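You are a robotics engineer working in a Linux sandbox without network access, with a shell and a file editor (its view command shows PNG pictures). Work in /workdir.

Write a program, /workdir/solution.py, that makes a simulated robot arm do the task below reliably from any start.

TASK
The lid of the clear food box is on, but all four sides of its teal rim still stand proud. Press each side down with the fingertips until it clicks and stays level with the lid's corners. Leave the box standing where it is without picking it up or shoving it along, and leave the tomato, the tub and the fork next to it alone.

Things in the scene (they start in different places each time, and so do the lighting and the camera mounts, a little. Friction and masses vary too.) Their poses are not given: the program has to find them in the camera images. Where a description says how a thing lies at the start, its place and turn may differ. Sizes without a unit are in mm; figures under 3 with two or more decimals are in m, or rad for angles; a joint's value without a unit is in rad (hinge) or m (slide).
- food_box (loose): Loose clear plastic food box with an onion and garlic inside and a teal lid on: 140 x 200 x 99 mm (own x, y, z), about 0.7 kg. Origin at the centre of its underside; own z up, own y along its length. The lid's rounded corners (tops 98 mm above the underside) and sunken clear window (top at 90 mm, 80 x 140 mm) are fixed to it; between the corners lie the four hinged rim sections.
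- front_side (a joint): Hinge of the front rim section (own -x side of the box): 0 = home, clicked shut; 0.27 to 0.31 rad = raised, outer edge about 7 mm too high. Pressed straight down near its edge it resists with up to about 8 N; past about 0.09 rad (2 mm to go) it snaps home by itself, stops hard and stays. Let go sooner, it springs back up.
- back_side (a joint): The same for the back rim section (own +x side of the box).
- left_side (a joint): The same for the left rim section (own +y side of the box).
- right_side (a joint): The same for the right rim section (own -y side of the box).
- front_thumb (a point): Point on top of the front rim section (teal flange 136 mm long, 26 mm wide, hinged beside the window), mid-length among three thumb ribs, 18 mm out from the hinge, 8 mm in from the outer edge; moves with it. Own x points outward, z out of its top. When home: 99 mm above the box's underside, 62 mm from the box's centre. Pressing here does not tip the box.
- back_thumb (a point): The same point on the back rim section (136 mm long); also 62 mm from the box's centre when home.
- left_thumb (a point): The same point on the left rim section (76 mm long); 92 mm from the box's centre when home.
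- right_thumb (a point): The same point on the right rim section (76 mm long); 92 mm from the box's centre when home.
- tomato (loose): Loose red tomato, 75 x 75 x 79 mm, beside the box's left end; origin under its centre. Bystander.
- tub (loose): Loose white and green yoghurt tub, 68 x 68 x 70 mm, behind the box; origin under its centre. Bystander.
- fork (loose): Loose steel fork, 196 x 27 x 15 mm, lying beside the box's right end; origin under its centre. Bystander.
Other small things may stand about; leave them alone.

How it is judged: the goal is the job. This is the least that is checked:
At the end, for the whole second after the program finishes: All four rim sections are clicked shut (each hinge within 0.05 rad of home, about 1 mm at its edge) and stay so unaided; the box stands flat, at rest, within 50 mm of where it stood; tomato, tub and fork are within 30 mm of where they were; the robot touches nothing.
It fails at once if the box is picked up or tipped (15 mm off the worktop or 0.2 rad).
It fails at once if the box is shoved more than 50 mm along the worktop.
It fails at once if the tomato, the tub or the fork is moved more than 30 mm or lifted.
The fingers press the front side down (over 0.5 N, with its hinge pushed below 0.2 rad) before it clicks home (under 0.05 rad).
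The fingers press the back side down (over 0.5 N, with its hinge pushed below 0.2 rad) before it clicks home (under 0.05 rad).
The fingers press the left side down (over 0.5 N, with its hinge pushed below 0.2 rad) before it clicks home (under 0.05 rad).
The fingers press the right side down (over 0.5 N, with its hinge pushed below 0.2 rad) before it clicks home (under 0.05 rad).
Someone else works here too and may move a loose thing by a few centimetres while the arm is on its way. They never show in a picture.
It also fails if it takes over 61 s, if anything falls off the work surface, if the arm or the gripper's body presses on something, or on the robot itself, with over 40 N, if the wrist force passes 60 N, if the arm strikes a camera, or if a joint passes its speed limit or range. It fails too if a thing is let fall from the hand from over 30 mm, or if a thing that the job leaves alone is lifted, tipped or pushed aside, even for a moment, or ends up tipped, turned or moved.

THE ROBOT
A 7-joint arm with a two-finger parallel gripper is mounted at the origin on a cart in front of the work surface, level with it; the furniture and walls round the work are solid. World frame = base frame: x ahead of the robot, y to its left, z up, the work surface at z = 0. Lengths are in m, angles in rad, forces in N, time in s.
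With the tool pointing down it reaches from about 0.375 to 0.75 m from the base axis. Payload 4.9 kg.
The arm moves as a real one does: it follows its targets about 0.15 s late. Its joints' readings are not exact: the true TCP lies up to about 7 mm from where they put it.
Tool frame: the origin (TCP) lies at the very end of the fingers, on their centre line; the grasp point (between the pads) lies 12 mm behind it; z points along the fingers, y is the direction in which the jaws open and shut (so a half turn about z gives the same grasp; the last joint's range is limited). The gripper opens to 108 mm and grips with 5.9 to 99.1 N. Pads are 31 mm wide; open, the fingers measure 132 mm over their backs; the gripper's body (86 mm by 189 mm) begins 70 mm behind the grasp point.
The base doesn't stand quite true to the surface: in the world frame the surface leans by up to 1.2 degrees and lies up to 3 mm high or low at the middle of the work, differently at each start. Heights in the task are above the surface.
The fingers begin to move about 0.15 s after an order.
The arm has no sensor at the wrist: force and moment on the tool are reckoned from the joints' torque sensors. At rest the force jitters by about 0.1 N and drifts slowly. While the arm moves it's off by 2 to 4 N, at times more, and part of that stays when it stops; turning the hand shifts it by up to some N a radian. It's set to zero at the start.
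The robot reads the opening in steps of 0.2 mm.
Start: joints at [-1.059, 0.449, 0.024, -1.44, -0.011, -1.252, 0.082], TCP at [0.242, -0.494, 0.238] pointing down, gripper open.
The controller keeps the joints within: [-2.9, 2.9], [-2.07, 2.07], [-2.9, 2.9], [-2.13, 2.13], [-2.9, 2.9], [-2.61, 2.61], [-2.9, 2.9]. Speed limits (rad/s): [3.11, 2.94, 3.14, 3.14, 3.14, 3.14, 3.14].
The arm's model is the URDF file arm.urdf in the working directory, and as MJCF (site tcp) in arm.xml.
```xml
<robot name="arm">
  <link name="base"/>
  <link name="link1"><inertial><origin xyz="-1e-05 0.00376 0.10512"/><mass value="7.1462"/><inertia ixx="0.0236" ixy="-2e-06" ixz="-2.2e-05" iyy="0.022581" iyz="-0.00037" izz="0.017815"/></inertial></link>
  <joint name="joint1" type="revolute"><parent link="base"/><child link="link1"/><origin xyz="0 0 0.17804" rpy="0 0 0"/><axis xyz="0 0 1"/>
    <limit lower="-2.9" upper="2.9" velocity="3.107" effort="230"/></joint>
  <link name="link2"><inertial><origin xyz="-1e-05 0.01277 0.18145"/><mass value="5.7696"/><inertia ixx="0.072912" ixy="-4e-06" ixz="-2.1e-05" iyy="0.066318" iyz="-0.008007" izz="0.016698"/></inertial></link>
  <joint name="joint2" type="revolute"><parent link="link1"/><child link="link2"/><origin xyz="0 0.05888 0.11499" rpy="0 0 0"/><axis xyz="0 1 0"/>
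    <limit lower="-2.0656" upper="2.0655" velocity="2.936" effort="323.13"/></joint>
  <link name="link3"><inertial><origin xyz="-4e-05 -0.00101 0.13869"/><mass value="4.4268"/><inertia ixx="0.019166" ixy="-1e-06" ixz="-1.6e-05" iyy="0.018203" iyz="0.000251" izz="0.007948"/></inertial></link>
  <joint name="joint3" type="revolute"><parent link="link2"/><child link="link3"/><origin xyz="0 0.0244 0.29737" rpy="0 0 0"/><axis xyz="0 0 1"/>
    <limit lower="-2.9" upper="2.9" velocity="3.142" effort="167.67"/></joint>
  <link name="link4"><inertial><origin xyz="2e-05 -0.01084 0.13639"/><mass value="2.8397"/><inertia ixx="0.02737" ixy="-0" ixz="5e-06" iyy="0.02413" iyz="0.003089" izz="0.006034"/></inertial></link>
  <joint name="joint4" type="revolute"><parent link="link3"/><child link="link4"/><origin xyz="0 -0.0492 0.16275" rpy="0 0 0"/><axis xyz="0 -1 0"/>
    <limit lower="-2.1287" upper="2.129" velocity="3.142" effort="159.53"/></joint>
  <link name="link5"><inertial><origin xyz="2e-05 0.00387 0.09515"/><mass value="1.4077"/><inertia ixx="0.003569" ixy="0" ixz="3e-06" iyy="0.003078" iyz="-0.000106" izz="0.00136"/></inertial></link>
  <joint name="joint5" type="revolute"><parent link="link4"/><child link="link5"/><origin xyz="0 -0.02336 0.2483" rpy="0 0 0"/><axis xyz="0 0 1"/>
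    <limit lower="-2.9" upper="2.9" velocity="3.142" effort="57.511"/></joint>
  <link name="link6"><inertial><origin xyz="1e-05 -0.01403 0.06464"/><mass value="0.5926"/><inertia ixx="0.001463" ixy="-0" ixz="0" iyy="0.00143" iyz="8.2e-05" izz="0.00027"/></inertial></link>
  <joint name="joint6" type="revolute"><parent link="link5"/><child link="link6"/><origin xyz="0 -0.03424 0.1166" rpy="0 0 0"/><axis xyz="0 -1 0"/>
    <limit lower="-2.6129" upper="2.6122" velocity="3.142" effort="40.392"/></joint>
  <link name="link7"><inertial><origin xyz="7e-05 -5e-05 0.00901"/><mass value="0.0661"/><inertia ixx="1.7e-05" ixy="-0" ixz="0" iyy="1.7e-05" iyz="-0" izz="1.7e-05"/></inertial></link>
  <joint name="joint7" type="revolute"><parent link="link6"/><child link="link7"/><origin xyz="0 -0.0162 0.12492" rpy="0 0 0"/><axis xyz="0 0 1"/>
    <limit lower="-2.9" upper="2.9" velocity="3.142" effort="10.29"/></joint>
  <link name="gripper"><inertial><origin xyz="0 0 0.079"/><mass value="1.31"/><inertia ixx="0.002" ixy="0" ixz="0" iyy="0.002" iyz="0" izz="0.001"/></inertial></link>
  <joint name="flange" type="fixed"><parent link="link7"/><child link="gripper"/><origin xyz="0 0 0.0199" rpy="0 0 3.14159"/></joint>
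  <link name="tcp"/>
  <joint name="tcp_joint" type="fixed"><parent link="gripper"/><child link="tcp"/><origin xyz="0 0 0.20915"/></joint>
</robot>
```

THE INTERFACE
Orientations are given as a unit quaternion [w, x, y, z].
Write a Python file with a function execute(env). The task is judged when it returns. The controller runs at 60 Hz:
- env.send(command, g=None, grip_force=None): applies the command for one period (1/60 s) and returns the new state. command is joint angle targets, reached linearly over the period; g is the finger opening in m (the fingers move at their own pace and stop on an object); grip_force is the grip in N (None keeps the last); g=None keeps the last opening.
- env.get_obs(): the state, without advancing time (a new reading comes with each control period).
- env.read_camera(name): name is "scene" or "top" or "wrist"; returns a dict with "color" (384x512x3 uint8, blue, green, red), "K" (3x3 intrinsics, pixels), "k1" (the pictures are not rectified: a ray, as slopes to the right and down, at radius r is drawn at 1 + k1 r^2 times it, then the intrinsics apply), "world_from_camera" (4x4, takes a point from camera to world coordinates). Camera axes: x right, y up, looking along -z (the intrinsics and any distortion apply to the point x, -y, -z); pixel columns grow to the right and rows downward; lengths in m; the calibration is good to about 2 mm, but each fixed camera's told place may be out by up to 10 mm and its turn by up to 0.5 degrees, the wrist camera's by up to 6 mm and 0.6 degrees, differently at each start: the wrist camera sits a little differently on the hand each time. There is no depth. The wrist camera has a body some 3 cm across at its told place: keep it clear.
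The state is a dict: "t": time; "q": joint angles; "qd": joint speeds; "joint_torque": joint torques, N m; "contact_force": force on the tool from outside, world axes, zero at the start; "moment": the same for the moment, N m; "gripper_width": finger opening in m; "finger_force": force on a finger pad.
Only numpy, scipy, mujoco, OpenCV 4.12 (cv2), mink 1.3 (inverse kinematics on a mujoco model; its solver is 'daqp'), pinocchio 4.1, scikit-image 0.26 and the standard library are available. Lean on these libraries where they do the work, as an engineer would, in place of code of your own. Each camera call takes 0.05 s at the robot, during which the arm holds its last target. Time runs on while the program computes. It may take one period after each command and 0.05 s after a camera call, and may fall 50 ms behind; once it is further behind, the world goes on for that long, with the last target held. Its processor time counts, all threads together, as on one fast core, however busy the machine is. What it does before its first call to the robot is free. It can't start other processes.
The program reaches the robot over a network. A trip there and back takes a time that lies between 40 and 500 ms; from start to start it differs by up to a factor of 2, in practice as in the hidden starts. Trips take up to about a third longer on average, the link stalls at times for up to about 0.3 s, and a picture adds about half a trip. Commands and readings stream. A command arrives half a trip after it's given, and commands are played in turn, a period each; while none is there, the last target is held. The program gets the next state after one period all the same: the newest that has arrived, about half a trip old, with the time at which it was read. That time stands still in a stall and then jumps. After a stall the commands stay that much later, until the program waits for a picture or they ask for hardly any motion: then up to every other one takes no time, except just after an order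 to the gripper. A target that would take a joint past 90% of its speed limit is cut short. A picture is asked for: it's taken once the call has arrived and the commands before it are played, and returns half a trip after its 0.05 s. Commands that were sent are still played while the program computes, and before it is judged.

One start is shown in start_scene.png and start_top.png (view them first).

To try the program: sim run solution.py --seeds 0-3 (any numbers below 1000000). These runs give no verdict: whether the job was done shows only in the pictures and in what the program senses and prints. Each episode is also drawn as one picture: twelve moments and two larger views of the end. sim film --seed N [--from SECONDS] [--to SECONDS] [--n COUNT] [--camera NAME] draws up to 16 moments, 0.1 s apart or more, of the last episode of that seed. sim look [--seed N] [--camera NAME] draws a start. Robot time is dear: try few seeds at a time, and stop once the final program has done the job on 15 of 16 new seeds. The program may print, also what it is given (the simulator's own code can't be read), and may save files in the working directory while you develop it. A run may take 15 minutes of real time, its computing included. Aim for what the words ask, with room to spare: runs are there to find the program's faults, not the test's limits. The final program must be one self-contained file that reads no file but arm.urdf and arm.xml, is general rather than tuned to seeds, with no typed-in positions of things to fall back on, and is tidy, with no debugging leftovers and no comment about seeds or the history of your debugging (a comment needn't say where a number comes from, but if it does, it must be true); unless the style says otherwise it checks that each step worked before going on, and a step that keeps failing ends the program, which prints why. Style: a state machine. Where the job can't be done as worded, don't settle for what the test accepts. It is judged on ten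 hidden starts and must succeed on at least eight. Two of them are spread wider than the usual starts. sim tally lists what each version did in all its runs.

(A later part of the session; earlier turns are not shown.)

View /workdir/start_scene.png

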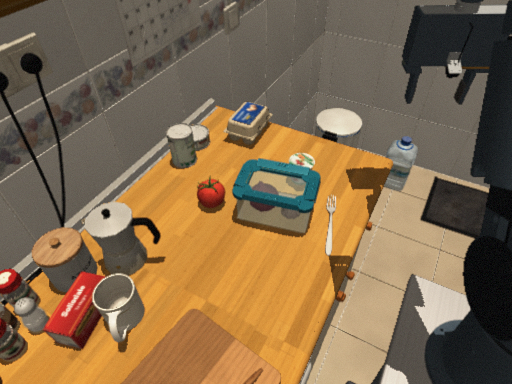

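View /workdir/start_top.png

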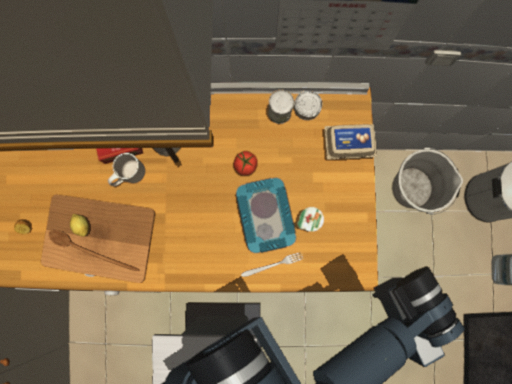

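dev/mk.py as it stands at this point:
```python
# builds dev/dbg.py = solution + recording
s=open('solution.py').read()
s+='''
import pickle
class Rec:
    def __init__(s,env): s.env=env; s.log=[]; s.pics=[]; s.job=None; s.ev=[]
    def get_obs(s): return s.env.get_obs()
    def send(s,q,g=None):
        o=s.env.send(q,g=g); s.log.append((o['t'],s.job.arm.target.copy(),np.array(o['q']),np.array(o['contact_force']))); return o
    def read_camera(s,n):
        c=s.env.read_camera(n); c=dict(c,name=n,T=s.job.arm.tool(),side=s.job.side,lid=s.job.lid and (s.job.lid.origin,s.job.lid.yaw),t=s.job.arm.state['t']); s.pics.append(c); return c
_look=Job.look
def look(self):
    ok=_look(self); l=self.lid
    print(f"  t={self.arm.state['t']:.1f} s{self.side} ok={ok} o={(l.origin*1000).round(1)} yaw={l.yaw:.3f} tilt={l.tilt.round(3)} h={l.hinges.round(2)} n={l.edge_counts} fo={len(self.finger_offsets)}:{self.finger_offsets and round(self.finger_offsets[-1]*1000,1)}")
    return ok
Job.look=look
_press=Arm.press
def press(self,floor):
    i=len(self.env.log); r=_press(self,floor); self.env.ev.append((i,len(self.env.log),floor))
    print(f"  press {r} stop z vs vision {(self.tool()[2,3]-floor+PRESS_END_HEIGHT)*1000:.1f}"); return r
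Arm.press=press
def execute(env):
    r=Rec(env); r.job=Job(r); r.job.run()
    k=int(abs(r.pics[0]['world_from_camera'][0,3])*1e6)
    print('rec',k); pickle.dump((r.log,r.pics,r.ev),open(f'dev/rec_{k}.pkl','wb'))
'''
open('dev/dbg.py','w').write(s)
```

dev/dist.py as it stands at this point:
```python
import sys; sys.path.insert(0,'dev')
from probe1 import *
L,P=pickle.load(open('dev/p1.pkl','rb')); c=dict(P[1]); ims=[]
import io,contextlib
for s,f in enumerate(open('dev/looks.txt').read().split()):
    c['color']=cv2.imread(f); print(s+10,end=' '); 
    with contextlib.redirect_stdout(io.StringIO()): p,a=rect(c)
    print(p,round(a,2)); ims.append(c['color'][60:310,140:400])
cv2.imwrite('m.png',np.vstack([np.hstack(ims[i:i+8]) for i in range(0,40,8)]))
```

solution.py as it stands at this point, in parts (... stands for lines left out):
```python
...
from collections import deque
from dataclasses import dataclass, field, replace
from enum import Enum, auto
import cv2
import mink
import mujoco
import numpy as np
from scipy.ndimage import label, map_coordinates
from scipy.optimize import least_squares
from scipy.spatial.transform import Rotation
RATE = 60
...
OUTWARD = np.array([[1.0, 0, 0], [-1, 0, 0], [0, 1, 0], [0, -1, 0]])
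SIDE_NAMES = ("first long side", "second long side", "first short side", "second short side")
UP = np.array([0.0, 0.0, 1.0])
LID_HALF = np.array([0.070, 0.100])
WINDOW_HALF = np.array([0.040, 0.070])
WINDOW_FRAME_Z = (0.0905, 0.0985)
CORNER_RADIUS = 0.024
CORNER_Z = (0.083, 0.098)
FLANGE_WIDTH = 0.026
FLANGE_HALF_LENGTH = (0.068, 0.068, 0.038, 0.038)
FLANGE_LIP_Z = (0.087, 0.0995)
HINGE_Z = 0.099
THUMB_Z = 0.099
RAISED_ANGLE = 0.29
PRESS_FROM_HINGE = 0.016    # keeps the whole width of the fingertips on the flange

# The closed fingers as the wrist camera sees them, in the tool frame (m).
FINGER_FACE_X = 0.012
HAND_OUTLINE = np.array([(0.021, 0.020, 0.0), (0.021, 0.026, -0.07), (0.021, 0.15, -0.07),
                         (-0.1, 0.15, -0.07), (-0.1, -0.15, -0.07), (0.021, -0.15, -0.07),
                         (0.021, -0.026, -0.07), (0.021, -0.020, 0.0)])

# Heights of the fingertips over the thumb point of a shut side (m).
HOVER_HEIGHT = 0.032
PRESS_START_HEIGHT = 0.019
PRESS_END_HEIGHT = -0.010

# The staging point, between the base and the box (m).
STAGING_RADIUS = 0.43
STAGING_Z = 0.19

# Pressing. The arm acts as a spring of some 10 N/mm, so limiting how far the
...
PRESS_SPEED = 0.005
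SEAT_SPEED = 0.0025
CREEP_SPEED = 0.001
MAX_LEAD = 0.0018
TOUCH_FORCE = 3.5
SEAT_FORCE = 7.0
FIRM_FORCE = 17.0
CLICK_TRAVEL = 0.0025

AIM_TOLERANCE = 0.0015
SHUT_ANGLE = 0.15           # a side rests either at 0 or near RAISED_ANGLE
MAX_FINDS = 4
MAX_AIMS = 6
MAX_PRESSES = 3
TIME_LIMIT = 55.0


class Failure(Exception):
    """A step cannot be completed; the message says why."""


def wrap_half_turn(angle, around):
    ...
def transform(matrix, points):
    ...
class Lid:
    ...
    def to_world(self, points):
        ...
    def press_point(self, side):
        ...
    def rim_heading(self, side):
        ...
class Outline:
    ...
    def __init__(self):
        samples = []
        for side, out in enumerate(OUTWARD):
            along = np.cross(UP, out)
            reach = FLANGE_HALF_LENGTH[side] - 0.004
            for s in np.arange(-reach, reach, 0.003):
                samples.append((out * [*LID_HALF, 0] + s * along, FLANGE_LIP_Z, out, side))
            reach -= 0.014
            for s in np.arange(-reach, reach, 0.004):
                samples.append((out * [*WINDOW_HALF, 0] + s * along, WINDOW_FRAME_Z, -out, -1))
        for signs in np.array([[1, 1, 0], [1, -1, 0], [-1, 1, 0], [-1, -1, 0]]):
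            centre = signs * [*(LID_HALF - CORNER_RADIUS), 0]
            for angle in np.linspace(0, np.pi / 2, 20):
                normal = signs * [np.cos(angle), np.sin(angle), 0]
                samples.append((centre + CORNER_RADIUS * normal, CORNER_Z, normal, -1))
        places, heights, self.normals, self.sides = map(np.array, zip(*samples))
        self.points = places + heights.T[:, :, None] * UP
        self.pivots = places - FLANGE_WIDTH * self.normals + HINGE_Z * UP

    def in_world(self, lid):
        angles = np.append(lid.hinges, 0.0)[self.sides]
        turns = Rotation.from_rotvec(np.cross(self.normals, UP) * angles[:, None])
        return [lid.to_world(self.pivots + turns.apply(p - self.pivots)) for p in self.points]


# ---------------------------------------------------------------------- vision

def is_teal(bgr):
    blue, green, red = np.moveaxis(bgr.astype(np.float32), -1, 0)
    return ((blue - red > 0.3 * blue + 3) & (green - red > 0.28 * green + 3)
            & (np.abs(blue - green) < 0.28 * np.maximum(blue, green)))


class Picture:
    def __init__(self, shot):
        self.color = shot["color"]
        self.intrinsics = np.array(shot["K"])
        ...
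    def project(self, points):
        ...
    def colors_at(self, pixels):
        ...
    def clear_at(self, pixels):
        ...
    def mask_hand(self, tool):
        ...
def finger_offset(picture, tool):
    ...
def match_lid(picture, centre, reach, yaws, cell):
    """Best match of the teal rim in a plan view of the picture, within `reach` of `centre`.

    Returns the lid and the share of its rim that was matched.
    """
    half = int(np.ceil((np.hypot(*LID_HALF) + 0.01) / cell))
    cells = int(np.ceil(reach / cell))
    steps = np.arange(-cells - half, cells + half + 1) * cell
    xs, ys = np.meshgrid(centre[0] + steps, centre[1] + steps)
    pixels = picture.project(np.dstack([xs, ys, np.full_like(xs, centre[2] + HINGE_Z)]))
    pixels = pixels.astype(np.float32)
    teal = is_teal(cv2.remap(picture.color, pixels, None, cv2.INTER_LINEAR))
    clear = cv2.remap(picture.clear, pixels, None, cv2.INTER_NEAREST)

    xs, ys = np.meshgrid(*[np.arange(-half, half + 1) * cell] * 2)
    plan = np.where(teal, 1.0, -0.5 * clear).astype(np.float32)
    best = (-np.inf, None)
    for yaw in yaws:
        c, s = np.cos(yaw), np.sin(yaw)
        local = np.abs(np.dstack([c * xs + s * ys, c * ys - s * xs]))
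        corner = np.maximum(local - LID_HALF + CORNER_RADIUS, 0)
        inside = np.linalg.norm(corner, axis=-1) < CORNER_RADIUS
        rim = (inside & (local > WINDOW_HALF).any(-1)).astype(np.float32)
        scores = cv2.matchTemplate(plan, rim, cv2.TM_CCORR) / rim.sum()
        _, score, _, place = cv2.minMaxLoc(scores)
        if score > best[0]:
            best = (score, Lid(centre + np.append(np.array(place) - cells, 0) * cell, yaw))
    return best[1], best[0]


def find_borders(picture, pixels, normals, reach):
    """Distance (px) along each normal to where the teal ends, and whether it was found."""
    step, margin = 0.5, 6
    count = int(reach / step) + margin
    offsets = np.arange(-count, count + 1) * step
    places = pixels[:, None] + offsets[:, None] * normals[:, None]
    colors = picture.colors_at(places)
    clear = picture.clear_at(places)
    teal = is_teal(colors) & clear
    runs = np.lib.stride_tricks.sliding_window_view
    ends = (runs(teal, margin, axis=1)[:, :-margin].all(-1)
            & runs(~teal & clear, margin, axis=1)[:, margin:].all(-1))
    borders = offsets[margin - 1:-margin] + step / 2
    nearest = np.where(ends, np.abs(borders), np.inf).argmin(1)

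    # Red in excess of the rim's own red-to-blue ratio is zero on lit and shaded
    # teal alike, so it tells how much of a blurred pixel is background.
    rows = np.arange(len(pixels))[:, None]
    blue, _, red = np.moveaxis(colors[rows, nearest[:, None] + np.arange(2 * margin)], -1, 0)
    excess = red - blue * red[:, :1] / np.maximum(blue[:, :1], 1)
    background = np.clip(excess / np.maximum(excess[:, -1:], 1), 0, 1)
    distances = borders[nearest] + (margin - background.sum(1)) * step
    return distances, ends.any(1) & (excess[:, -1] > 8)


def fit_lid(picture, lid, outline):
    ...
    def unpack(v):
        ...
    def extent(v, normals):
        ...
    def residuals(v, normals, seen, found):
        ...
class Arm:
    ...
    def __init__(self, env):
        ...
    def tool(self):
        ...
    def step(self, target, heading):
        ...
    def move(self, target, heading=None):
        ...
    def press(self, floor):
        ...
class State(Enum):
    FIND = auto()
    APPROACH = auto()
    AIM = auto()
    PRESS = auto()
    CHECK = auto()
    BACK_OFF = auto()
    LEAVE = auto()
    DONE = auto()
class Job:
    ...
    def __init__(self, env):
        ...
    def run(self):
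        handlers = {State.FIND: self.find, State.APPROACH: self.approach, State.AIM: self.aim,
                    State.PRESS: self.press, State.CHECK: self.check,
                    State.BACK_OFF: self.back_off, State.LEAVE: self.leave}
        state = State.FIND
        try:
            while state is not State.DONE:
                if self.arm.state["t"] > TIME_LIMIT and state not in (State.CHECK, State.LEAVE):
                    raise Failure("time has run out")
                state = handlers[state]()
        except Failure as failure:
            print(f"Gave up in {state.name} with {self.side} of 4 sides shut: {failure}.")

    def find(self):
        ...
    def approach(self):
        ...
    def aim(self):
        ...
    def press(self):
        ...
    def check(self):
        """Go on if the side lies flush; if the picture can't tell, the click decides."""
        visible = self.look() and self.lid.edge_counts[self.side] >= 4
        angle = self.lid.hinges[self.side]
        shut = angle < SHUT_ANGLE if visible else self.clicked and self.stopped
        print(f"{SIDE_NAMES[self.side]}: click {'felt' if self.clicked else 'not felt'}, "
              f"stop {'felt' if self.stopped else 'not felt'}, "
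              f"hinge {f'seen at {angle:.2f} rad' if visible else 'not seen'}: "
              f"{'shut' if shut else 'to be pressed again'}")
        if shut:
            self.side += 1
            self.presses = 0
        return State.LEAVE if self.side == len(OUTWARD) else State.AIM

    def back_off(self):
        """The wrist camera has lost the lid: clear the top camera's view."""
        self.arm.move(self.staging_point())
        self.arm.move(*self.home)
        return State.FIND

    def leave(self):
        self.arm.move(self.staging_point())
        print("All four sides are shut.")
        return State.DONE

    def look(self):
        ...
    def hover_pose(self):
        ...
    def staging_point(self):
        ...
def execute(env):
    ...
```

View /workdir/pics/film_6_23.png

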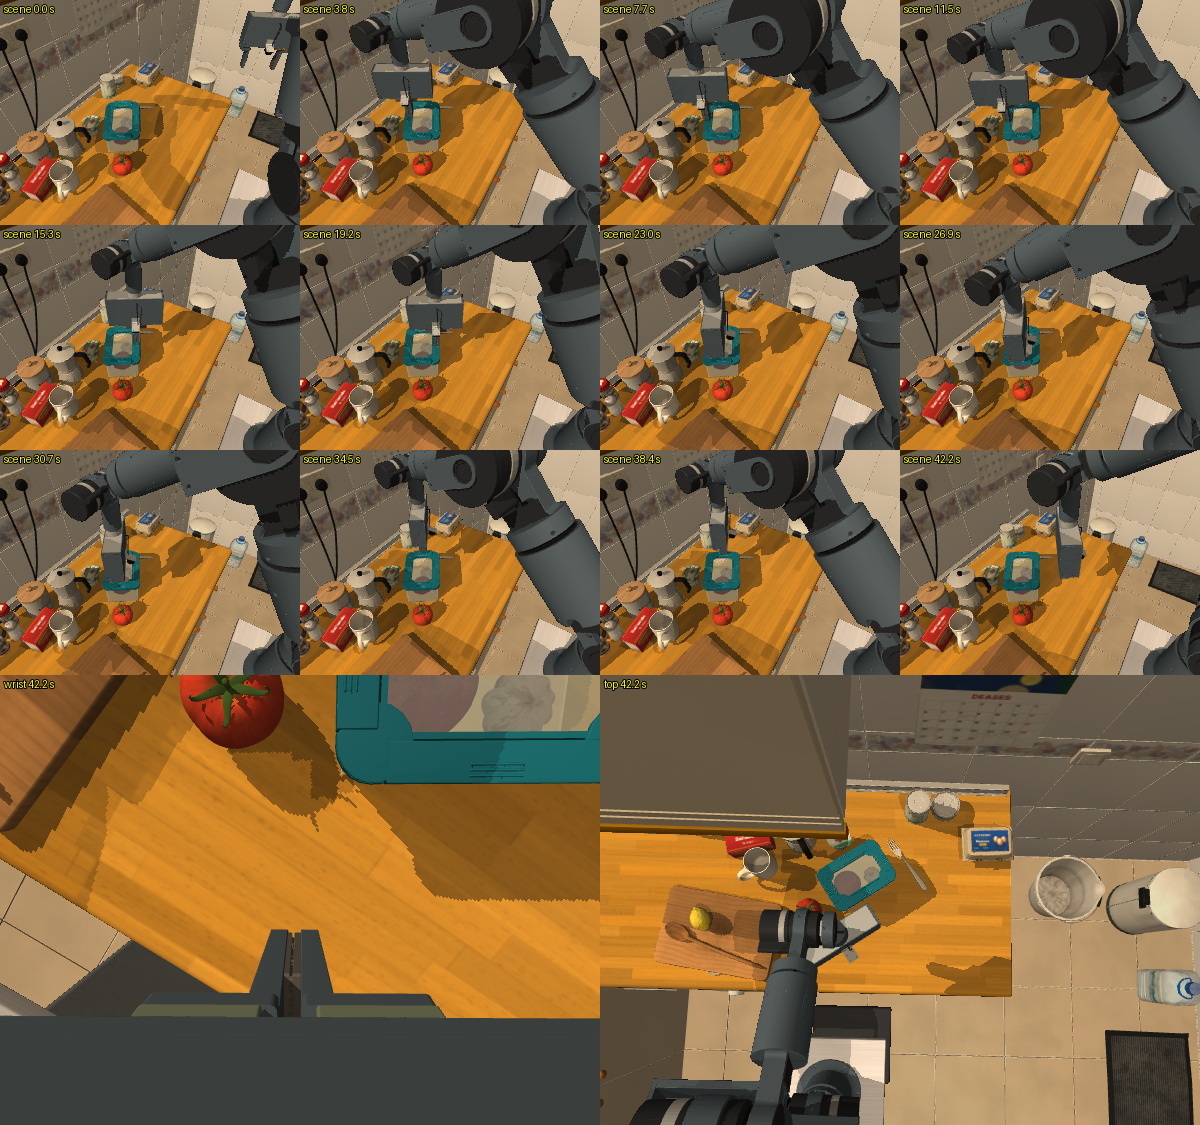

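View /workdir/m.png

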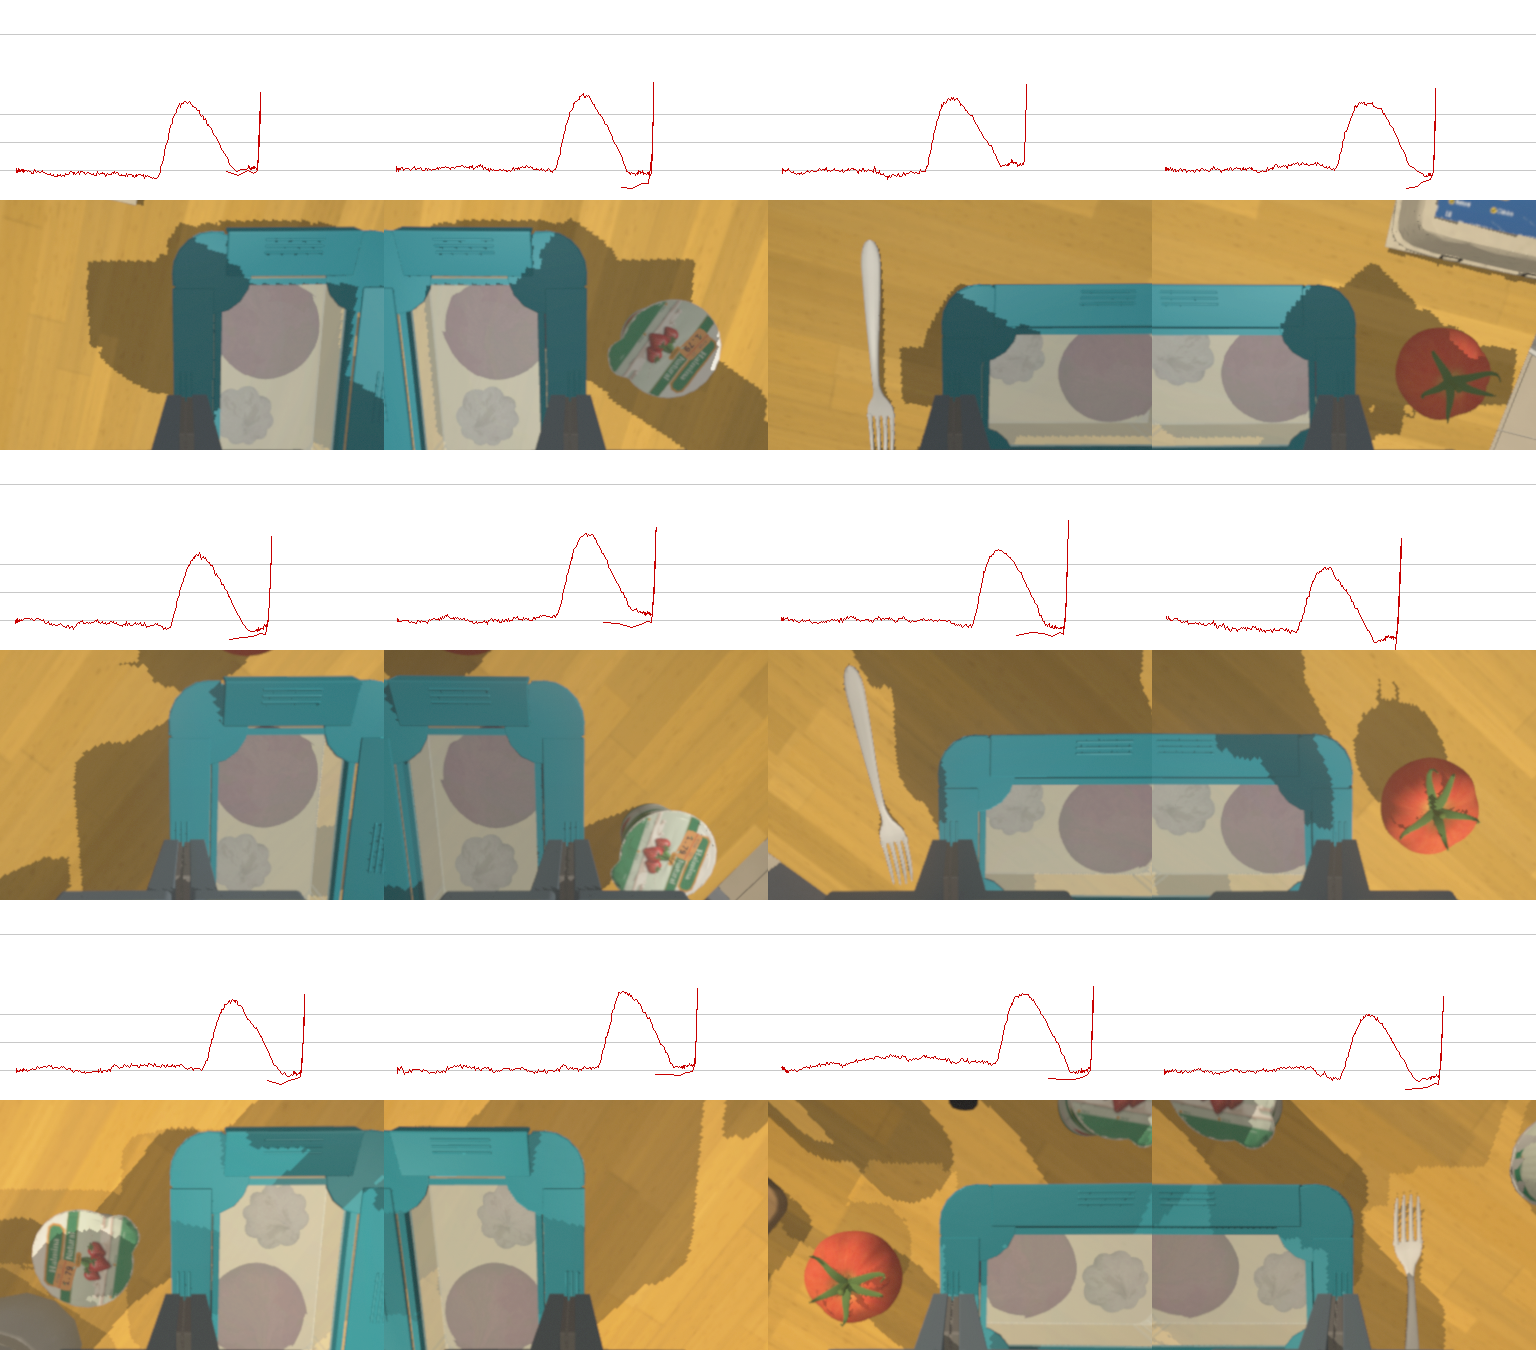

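```bash
cd /workdir; cat > dev/off2.py <<'E'
import sys,time,pickle; sys.path.insert(0,'.')
import solution as S; from solution import *
np.set_printoptions(precision=3,suppress=True,linewidth=170)
log,pics,ev=pickle.load(open(f'dev/rec_{sys.argv[1]}.pkl','rb')); O=Outline(); ims=[]
for i in map(int,sys.argv[2:]):
    c=pics[i]; p=Picture(c); fo=finger_offset(p,c['T']); p.pose[:3,3]-=(fo or 0)*c['T'][:3,1]; p.mask_hand(c['T'])
    g,sh=match_lid(p,c['lid'][0],.09,c['lid'][1]+np.linspace(-.6,.6,31),.003); f=fit_lid(p,g,O); print(sh,g,f)
    im=(255*(c['color']/255)**.7*(0.7+0.3*p.clear[...,None])).astype(np.uint8); im[is_teal(c['color']),0]=200
    im=cv2.resize(im,None,fx=2,fy=2)
    for pts,col in zip(O.in_world(f or g),[(0,0,255),(255,255,255)]):
        for u in p.project(pts): cv2.circle(im,tuple(np.round(u*2+.5).astype(int)),1,col,-1)
    ims.append(im[:600])
cv2.imwrite('m.png',np.hstack(ims))
E
python3 dev/off2.py 377656 6 7
```

View /workdir/m.png

```text
0.37873753905296326 Lid(origin=array([ 0.495, -0.088,  0.002]), yaw=np.float64(0.7489369414901238), tilt=array([0., 0.]), hinges=array([0.145, 0.145, 0.145, 0.145]), edge_counts=array([0, 0, 0, 0])) Lid(origin=array([ 0.496, -0.091,  0.004]), yaw=np.float64(0.7096672012910983), tilt=array([-0.001, -0.003]), hinges=array([0.005, 0.145, 0.145, 0.145]), edge_counts=array([41,  0,  0,  0]))
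0.3963616192340851 Lid(origin=array([ 0.494, -0.089,  0.004]), yaw=np.float64(0.7096966247171463), tilt=array([0., 0.]), hinges=array([0.145, 0.145, 0.145, 0.145]), edge_counts=array([0, 0, 0, 0])) Lid(origin=array([ 0.497, -0.092,  0.004]), yaw=np.float64(0.709776530574336), tilt=array([ 0.001, -0.004]), hinges=array([ 0.003,  0.145, -0.105,  0.145]), edge_counts=array([42,  0,  5,  0]))
```

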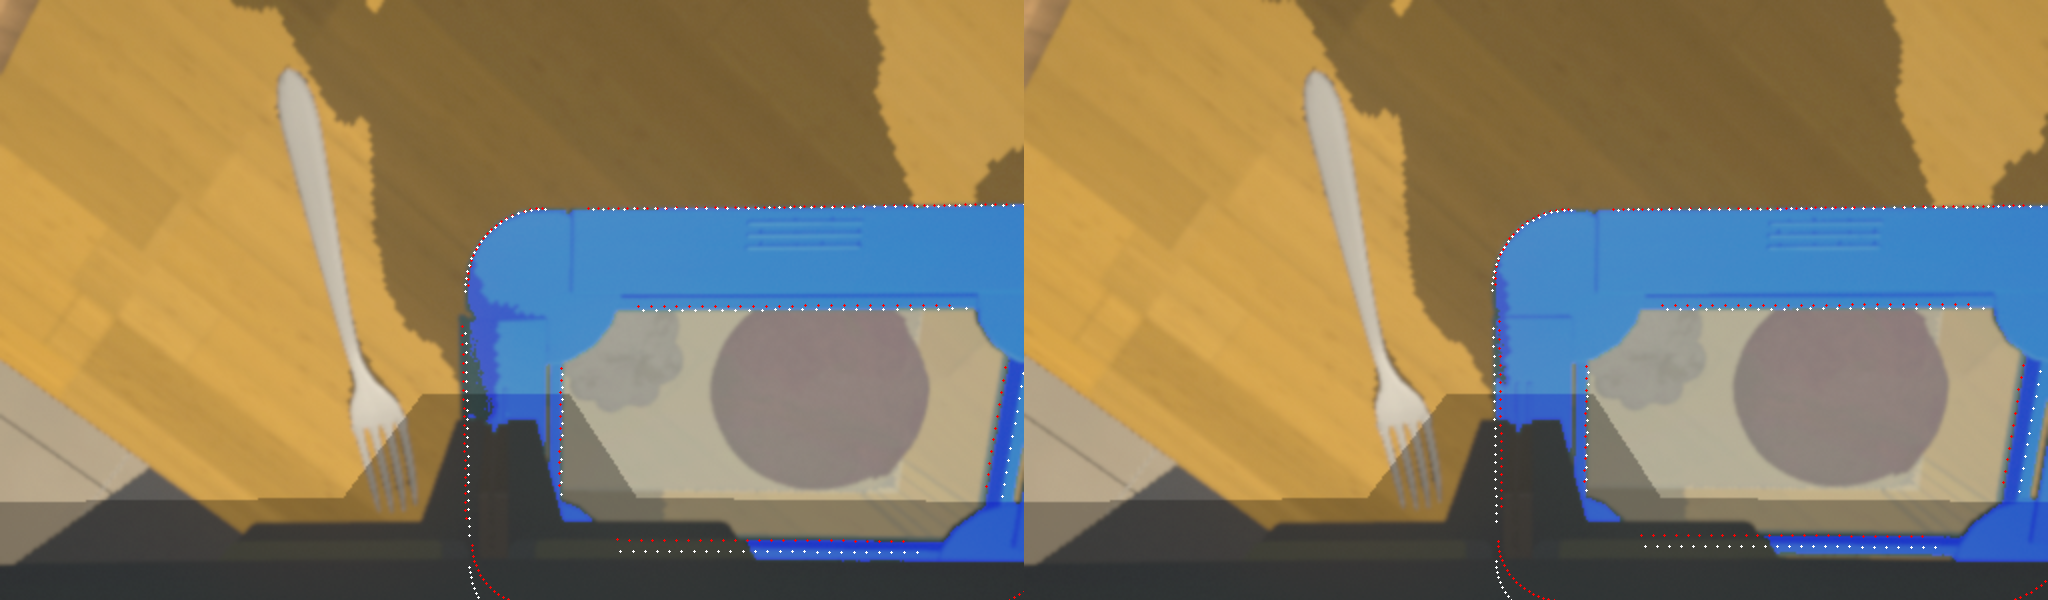

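```bash
cd /workdir; python3 -c "
import pickle,numpy as np
np.set_printoptions(linewidth=200)
log,pics,ev=pickle.load(open('dev/rec_377656.pkl','rb'))
c=pics[6]['color']; print(c[180,224:256].T); print(c[230,228:262].T); print(c[330,228:240].T); print(c[100,330:335].T)
c=pics[0]['color'];print(c[225:235,232].T)
"
```

```text
[[ 36  35  35  37  40  46  51  53  54  57  59  62  61  62  61  61  62  62  61  61  62  62  64  80 100 112 116 116 117 117 116 117]
 [ 77  75  75  76  74  67  59  56  56  59  60  62  61  61  61  62  62  61  61  61  61  61  64  78  96 107 111 111 112 112 111 112]
 [105 103 103 104  98  78  54  43  42  42  41  41  40  40  39  40  39  39  38  37  37  37  36  39  43  45  46  45  45  45  44  45]]
[[48 48 47 47 47 48 48 48 48 48 49 48 47 44 43 43 43 45 46 45 43 42 43 44 44 44 46 48 47 49 49 48 49 49]
 [51 51 51 52 50 51 51 51 52 51 52 50 50 49 49 51 50 52 52 50 49 50 50 49 49 49 48 50 49 51 49 50 50 50]
 [53 53 52 52 51 52 51 52 51 51 52 51 52 52 54 54 55 55 55 54 53 53 54 53 52 51 47 47 46 47 46 46 46 46]]
[[45 44 45 44 44 44 44 45 45 44 44 46]
 [44 43 44 44 44 43 44 44 45 44 43 45]
 [39 38 38 39 39 38 38 39 40 40 38 41]]
[[31 32 31 31 32]
 [67 67 67 68 67]
 [91 91 91 91 92]]
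[[ 89  88  93 111 128 124 100  70  56  48]
 [ 90  89 100 127 150 145 114  72  51  40]
 [101 100 106 134 155 143 104  56  27  12]]
```

```bash
cd /workdir; python3 - <<'E'
s=open('solution.py').read()
def rep(a,b):
    global s
    assert s.count(a)==1,a
    s=s.replace(a,b)
rep("""def is_teal(bgr):
    blue, green, red = np.moveaxis(bgr.astype(np.float32), -1, 0)
    return ((blue - red > 0.3 * blue + 3) & (green - red > 0.28 * green + 3)
            & (np.abs(blue - green) < 0.28 * np.maximum(blue, green)))
""","""def is_teal(bgr, saturation):
    blue, green, red = np.moveaxis(bgr.astype(np.float32), -1, 0)
    low, high = np.minimum(blue, green), np.maximum(blue, green)
    return (low - red > saturation * (high + 20)) & (low > 0.7 * high)
""")
rep("is_teal(cv2.remap(picture.color, pixels, None, cv2.INTER_LINEAR))","is_teal(cv2.remap(picture.color, pixels, None, cv2.INTER_LINEAR), PLAIN_TEAL)")
rep("is_teal(colors) & clear","is_teal(colors, SHADED_TEAL) & clear")
rep("# Heights of the fingertips","""# Least saturation of the rim: to tell it from other things, and to follow it into deep shade.
PLAIN_TEAL = 0.17
SHADED_TEAL = 0.09

# Heights of the fingertips""")
rep("PRESS_END_HEIGHT = -0.010","PRESS_END_HEIGHT = -0.013")
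rep("""            reach = FLANGE_HALF_LENGTH[side] - 0.004
            for s in np.arange(-reach, reach, 0.003):""","""            reach = FLANGE_HALF_LENGTH[side] - 0.004
            for s in np.linspace(-reach, reach, 36):""")
rep('''"""Go on if the side lies flush; if the picture can't tell, the click decides."""''','''"""Go on if the stop was felt and the side lies flush, or is hidden but clicked."""''')
rep("shut = angle < SHUT_ANGLE if visible else self.clicked and self.stopped","shut = self.stopped and (angle < SHUT_ANGLE if visible else self.clicked)")
rep("TIME_LIMIT = 55.0","LAST_START = 54.0           # s; no new step towards a press begins later than this")
rep("> TIME_LIMIT","> LAST_START")
rep("""        self.arm.move(self.staging_point())
        print("All four""","""        if self.arm.state["t"] < LAST_START:
            self.arm.move(self.staging_point())
        print("All four""")
open('solution.py','w').write(s)
E
cat > dev/replay.py <<'E'
import sys,glob,pickle; sys.path.insert(0,'.')
import solution as S; from solution import *
np.set_printoptions(precision=2,suppress=True,linewidth=170)
O=Outline(); rng=np.random.default_rng(0)
for f in sorted(glob.glob('dev/rec_*.pkl')):
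    log,pics,ev=pickle.load(open(f,'rb')); out=[]
    for c in pics:
        if c['name']!='wrist': continue
        p=Picture(c); fo=finger_offset(p,c['T']); p.pose[:3,3]-=(fo or 0)*c['T'][:3,1]; p.mask_hand(c['T'])
        g,sh=match_lid(p,c['lid'][0]+[*rng.uniform(-.05,.05,2),0],.09,c['lid'][1]+rng.uniform(-.3,.3)+np.linspace(-.6,.6,31),.003); l=fit_lid(p,g,O); s=c['side']
        out.append(f"{s}:{l.hinges[s]:.2f}/{l.edge_counts[s]}/{sh:.2f}/{np.linalg.norm(l.origin-c['lid'][0])*1000:.0f}" if l else 'LOST')
    print(f[8:14],*out)
if len(sys.argv)>1:
  c=dict(pics[0]); r=[]
  for f in open('dev/looks.txt').read().split():
    c['color']=cv2.imread(f); l,sh=match_lid(Picture(c),np.zeros(3),.8,np.arange(0,np.pi,.07),.006); r.append(f"{l.origin[0]:.2f},{l.origin[1]:.2f}:{sh:.2f}")
  print(*r)
E
python3 dev/replay.py top
```

```text
360699 0:0.29/10/0.54/12 0:0.28/14/0.57/1 0:-0.07/15/0.57/1 1:0.26/14/0.57/3 1:0.02/14/0.57/1 2:0.27/9/0.43/1 2:0.27/10/0.46/1 2:0.05/11/0.46/1 3:0.29/10/0.41/4 3:0.02/11/0.41/1
377656 0:0.29/13/0.55/16 0:0.30/14/0.55/1 0:0.04/14/0.55/1 1:0.28/14/0.55/3 1:0.02/14/0.56/1 2:0.24/10/0.39/4 2:0.05/11/0.41/1 3:0.33/9/0.37/4 3:0.32/10/0.38/1 3:0.01/11/0.37/1
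391271 0:0.29/12/0.55/7 0:0.29/14/0.56/1 0:0.02/14/0.57/1 1:0.28/14/0.57/3 1:0.03/14/0.57/1 2:0.29/8/0.42/4 2:0.26/10/0.46/1 2:0.03/11/0.46/1 3:0.28/9/0.42/4 3:0.27/10/0.43/1 3:0.03/11/0.43/1
0.62,-0.12:0.79 0.52,-0.10:0.89 0.57,-0.13:0.83 0.62,-0.10:0.92 0.62,-0.12:0.92 0.51,-0.25:0.93 0.53,-0.17:0.88 0.52,-0.25:0.83 0.53,-0.15:0.84 0.64,-0.15:0.83 0.50,-0.07:0.87 0.52,-0.16:0.84 0.52,-0.19:0.86 0.64,-0.03:0.88 0.63,-0.16:0.96 0.56,-0.23:0.88 0.49,-0.16:0.85 0.59,-0.22:0.85 0.52,-0.22:0.95 0.49,-0.25:0.89 0.44,-0.23:0.86 0.52,-0.23:0.91 0.47,-0.10:0.89 0.56,-0.12:0.93 0.55,-0.19:0.87 0.53,-0.11:0.86 0.50,-0.25:0.88 0.50,-0.09:0.88 0.59,-0.23:0.93 0.55,-0.22:0.88 0.51,-0.19:0.93 0.55,-0.14:0.79 0.53,-0.16:0.89 0.53,-0.25:0.88 0.49,-0.30:0.87 0.49,-0.30:0.90 0.50,-0.26:0.91 0.59,-0.09:0.97 0.54,-0.11:0.86 0.59,-0.08:0.89
```

```bash
cd /workdir; python3 dev/mk.py; cp dev/dbg.py dev/fault1.py; cat >> dev/fault1.py <<'E'
_find=Job.find
def find(self):
    r=_find(self)
    if self.finds==1: self.lid.origin=self.lid.origin+[.04,-.04,0]; self.lid.yaw+=.25
    return r
Job.find=find
_jp=Job.press
def jp(self):
    global PRESS_END_HEIGHT
    PRESS_END_HEIGHT=0.004 if (self.side==2 and self.presses==0) else -0.013
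    return _jp(self)
Job.press=jp
E
cp dev/dbg.py dev/fault2.py; cat >> dev/fault2.py <<'E'
_jp=Job.press
def jp(self):
    if self.side==2 and self.presses==0:
        self.lid.origin=self.lid.to_world(np.array([.045,0,0])); self.arm.move(*self.hover_pose())
    return _jp(self)
Job.press=jp
_l2=Job.look; cnt=[0]
def l2(self):
    cnt[0]+=1
    return False if cnt[0]==1 else _l2(self)
Job.look=l2
E
sim run dev/fault1.py --seeds 30; sim run dev/fault2.py --seeds 49
```

```text
seed 30: ran (39.77 s, 1.52 s of it while the program computed)
  peaks (forces smoothed over 0.04 s; joint_speed as a share of its limit): {'wrist_N': 23.27, 'joint_speed': 0.65}
  printed:
      t=2.9 s0 ok=True o=[ 419.2 -236.5   -2.3] yaw=3.021 tilt=[ 0.015 -0.002] h=[0.19 0.2  0.33 0.14] n=[ 4 14 36  0] fo=1:-1.5
      t=4.1 s0 ok=True o=[ 421.2 -240.4   -3.2] yaw=3.014 tilt=[-0.031 -0.007] h=[0.26 0.39 0.31 0.14] n=[13 20 35  0] fo=2:-0.8
      t=4.7 s0 ok=True o=[ 421.3 -240.4   -3.2] yaw=3.014 tilt=[-0.032 -0.006] h=[0.27 0.39 0.31 0.14] n=[14 20 35  0] fo=3:-1.0
      press (True, True) stop z vs vision 2.9
      t=9.9 s0 ok=True o=[ 422.4 -240.3   -3.2] yaw=3.015 tilt=[-0.03  -0.007] h=[0.04 0.39 0.31 0.14] n=[14 21 35  0] fo=4:-0.9
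    first long side: click felt, stop felt, hinge seen at 0.04 rad: shut
      t=11.3 s1 ok=True o=[ 423.5 -240.4   -6.4] yaw=3.014 tilt=[-0.029 -0.022] h=[0.03 0.28 0.32 0.14] n=[25 14 35  0] fo=5:-1.1
      press (True, True) stop z vs vision 6.1
      t=16.0 s1 ok=True o=[ 423.  -240.3   -6.4] yaw=3.012 tilt=[-0.029 -0.025] h=[0.04 0.03 0.32 0.14] n=[24 14 35  0] fo=6:-0.8
    second long side: click felt, stop felt, hinge seen at 0.03 rad: shut
      t=18.1 s2 ok=True o=[ 417.3 -241.3   -4.9] yaw=3.015 tilt=[-0.015 -0.017] h=[0.14 0.04 0.29 0.14] n=[ 0 34  8  0] fo=7:-1.3
      t=19.1 s2 ok=True o=[ 417.8 -241.7   -4.6] yaw=3.014 tilt=[-0.02  -0.021] h=[0.14 0.03 0.31 0.14] n=[ 0 33 10  0] fo=8:-1.2
      press (True, False) stop z vs vision 4.5
      t=24.0 s2 ok=True o=[ 417.8 -240.9   -4.6] yaw=3.018 tilt=[-0.021 -0.02 ] h=[0.14 0.04 0.01 0.14] n=[ 0 33 11  0] fo=9:-1.3
    first short side: click felt, stop not felt, hinge seen at 0.01 rad: to be pressed again
      t=24.6 s2 ok=True o=[ 418.1 -240.8   -4.8] yaw=3.017 tilt=[-0.019 -0.023] h=[0.14 0.03 0.01 0.14] n=[ 0 33 11  0] fo=10:-1.4
      press (False, True) stop z vs vision 4.1
      t=29.5 s2 ok=True o=[ 417.6 -240.5   -5. ] yaw=3.018 tilt=[-0.016 -0.018] h=[0.14 0.04 0.02 0.14] n=[ 0 33 11  0] fo=11:-1.4
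    first short side: click not felt, stop felt, hinge seen at 0.02 rad: shut
      t=31.1 s3 ok=True o=[ 419.8 -236.5   -4.8] yaw=3.014 tilt=[ 0.012 -0.025] h=[0.14 0.03 0.14 0.24] n=[ 0 35  0 11] fo=12:-1.1
      t=31.7 s3 ok=True o=[ 419.5 -236.4   -4.9] yaw=3.013 tilt=[ 0.012 -0.023] h=[0.14 0.04 0.14 0.25] n=[ 0 35  0 10] fo=13:-1.1
      press (True, True) stop z vs vision 3.0
      t=37.1 s3 ok=True o=[ 419.  -237.9   -5.3] yaw=3.011 tilt=[ 0.008 -0.018] h=[0.15 0.05 0.14 0.04] n=[ 0 35  0 11] fo=14:-1.0
    second short side: click felt, stop felt, hinge seen at 0.04 rad: shut
    All four sides are shut.
    rec 331494
seed 30 drawn, picture: /workdir/pics/film_7_30.png
1 run
seed 49: ran (45.16 s, 1.29 s of it while the program computed)
  peaks (forces smoothed over 0.04 s; joint_speed as a share of its limit): {'wrist_N': 12.2, 'joint_speed': 0.59}
  printed:
      t=10.5 s0 ok=True o=[587.1 -72.2   4. ] yaw=1.856 tilt=[ 0.026 -0.011] h=[0.23 0.39 0.14 0.29] n=[10 23  0 35] fo=1:1.3
      t=11.3 s0 ok=True o=[587.2 -72.    3.9] yaw=1.857 tilt=[ 0.027 -0.012] h=[0.12 0.39 0.14 0.29] n=[ 3 20  0 35] fo=2:1.4
      press (True, True) stop z vs vision 1.1
      t=17.1 s0 ok=True o=[587.6 -73.2   3.9] yaw=1.854 tilt=[ 0.025 -0.011] h=[0.02 0.39 0.14 0.29] n=[14 21  0 35] fo=3:1.3
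    first long side: click felt, stop felt, hinge seen at 0.02 rad: shut
      t=18.6 s1 ok=True o=[587.9 -76.4   4.1] yaw=1.853 tilt=[ 0.002 -0.024] h=[0.04 0.14 0.14 0.29] n=[24  9  0 35] fo=4:0.7
      press (True, True) stop z vs vision 0.3
      t=24.5 s1 ok=True o=[587.8 -76.1   3.9] yaw=1.854 tilt=[ 0.004 -0.023] h=[0.04 0.04 0.14 0.31] n=[24 14  0 35] fo=5:0.6
    second long side: click felt, stop felt, hinge seen at 0.04 rad: shut
      t=26.6 s2 ok=True o=[584.8 -78.4   5.5] yaw=1.856 tilt=[0.001 0.002] h=[0.14 0.03 0.07 0.14] n=[ 0 33  8  0] fo=6:0.5
      t=27.3 s2 ok=True o=[584.7 -78.3   5.4] yaw=1.856 tilt=[0.002 0.   ] h=[0.14 0.05 0.06 0.14] n=[ 0 34  8  0] fo=7:0.6
      press (True, True) stop z vs vision -0.4
      t=34.4 s2 ok=True o=[586.5 -78.6   4.6] yaw=1.854 tilt=[-0.006 -0.007] h=[0.14 0.04 0.06 0.14] n=[ 0 31 34  0] fo=8:0.5
    first short side: click felt, stop felt, hinge seen at 0.06 rad: shut
      t=36.1 s3 ok=True o=[587.3 -78.3   3.1] yaw=1.851 tilt=[ 0.008 -0.021] h=[0.14 0.03 0.14 0.27] n=[ 0 35  0 11] fo=9:1.1
      press (True, True) stop z vs vision 0.9
      t=41.9 s3 ok=True o=[586.4 -78.3   2.8] yaw=1.848 tilt=[ 0.01  -0.015] h=[0.14 0.04 0.14 0.03] n=[ 0 35  0 11] fo=10:1.3
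    second short side: click felt, stop felt, hinge seen at 0.03 rad: shut
    All four sides are shut.
    rec 370801
seed 49 drawn, picture: /workdir/pics/film_8_49.png
1 run
```

```bash
cd /workdir; sed -i "s/is_teal(c\['color'\])/is_teal(c['color'],SHADED_TEAL)/" dev/off2.py; python3 dev/off2.py 370801 4 9 >/dev/null; python3 -c "
import pickle,numpy as np
np.set_printoptions(linewidth=200)
log,pics,ev=pickle.load(open('dev/rec_370801.pkl','rb'))
print(pics[4]['color'][160,222:246].T); print(pics[9]['color'][180,222:286].T[:,:24]);print(pics[9]['color'][180,262:286].T)"
```

View /workdir/m.png

```text
[[ 65  65  64  65  64  65  65  64  61  59  58  58  58  59  59  64  78  95 106 109 109 110 110 110]
 [180 180 179 179 178 178 177 173 163 154 151 151 151 152 151 144 118 101 104 106 107 107 107 107]
 [237 236 236 236 235 236 235 233 224 216 213 213 213 213 212 199 148  90  70  68  69  69  69  69]]
[[90 86 75 75 81 86 88 90 89 90 89 89 89 88 88 88 88 88 88 87 87 88 87 88]
 [86 83 76 82 85 85 85 86 86 87 85 85 85 86 85 84 85 85 86 84 84 85 84 85]
 [52 50 58 75 69 54 48 50 49 50 48 48 48 48 48 47 49 48 49 48 48 49 48 50]]
[[ 87  86  82  69  55  45  42  44  42  43  43  42  41  42  42  40  42  42  40  41  40  42  49  53]
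 [ 85  85  82  76  74  75  74  76  74  73  73  73  73  75  76  75  77  76  74  74  74  85 111 128]
 [ 55  55  56  65  84  95  96  98  97  95  95  95  95  97  98  99 101 100  98  98  98 115 155 179]]
```

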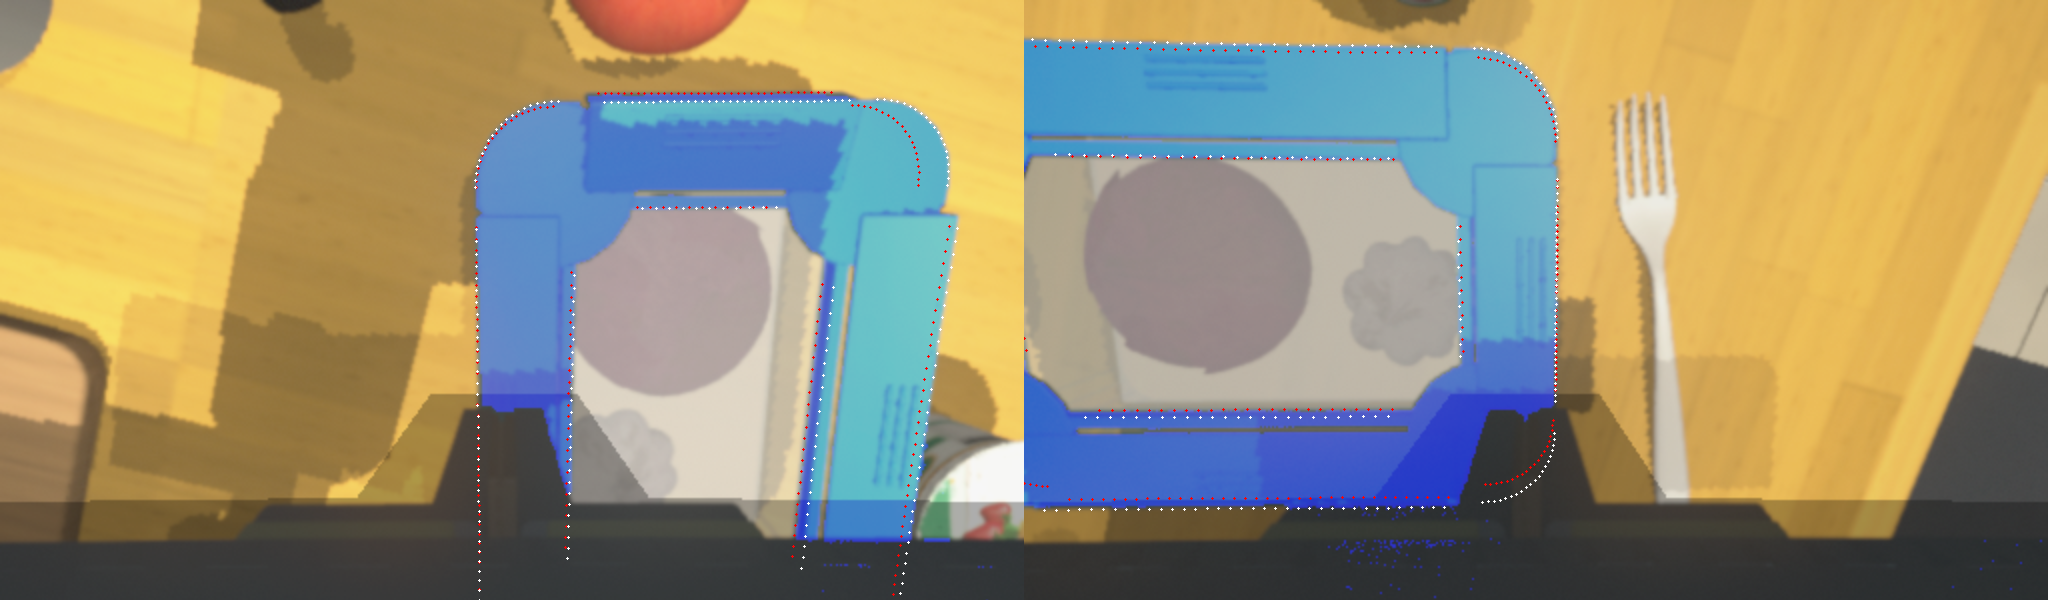

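```bash
cd /workdir; python3 dev/off2.py 370801 3 8 >/dev/null; python3 -c "
import pickle,numpy as np
np.set_printoptions(linewidth=200)
log,pics,ev=pickle.load(open('dev/rec_370801.pkl','rb'))
print(pics[3]['color'][160,226:250].T); print(pics[8]['color'][180,258:282].T);print(pics[5]['color'][160,258:282].T)"
```

View /workdir/m.png

```text
[[ 64  64  60  59  57  59  63  65  66  66  67  71  87  99  99  98  97  98  97  97  98  98  97  98]
 [179 175 163 156 152 146 119  86  71  69  70  74  87  98  97  96  94  95  95  95  95  95  94  94]
 [236 234 225 218 215 204 156  95  63  60  60  60  62  65  62  61  60  60  59  59  59  58  58  58]]
[[75 74 74 74 75 75 75 76 70 60 55 54 54 51 46 42 41 42 40 43 40 42 42 41]
 [74 72 73 73 74 74 74 75 70 62 58 57 59 62 68 71 71 72 71 72 71 72 73 72]
 [46 45 46 47 48 49 49 50 51 49 49 50 52 62 81 91 93 94 93 94 93 95 95 94]]
[[ 86  85  85  86  86  86  86  85  87  88  88  78  67  63  65  64  66  68  68  68  69  69  71  70]
 [ 84  83  83  83  84  83  84  83  85  87  87  79  70  67  69  87 131 164 176 179 180 180 181 180]
 [ 53  52  53  54  54  54  56  55  57  58  60  61  59  58  63  99 171 220 232 234 234 234 235 235]]
```

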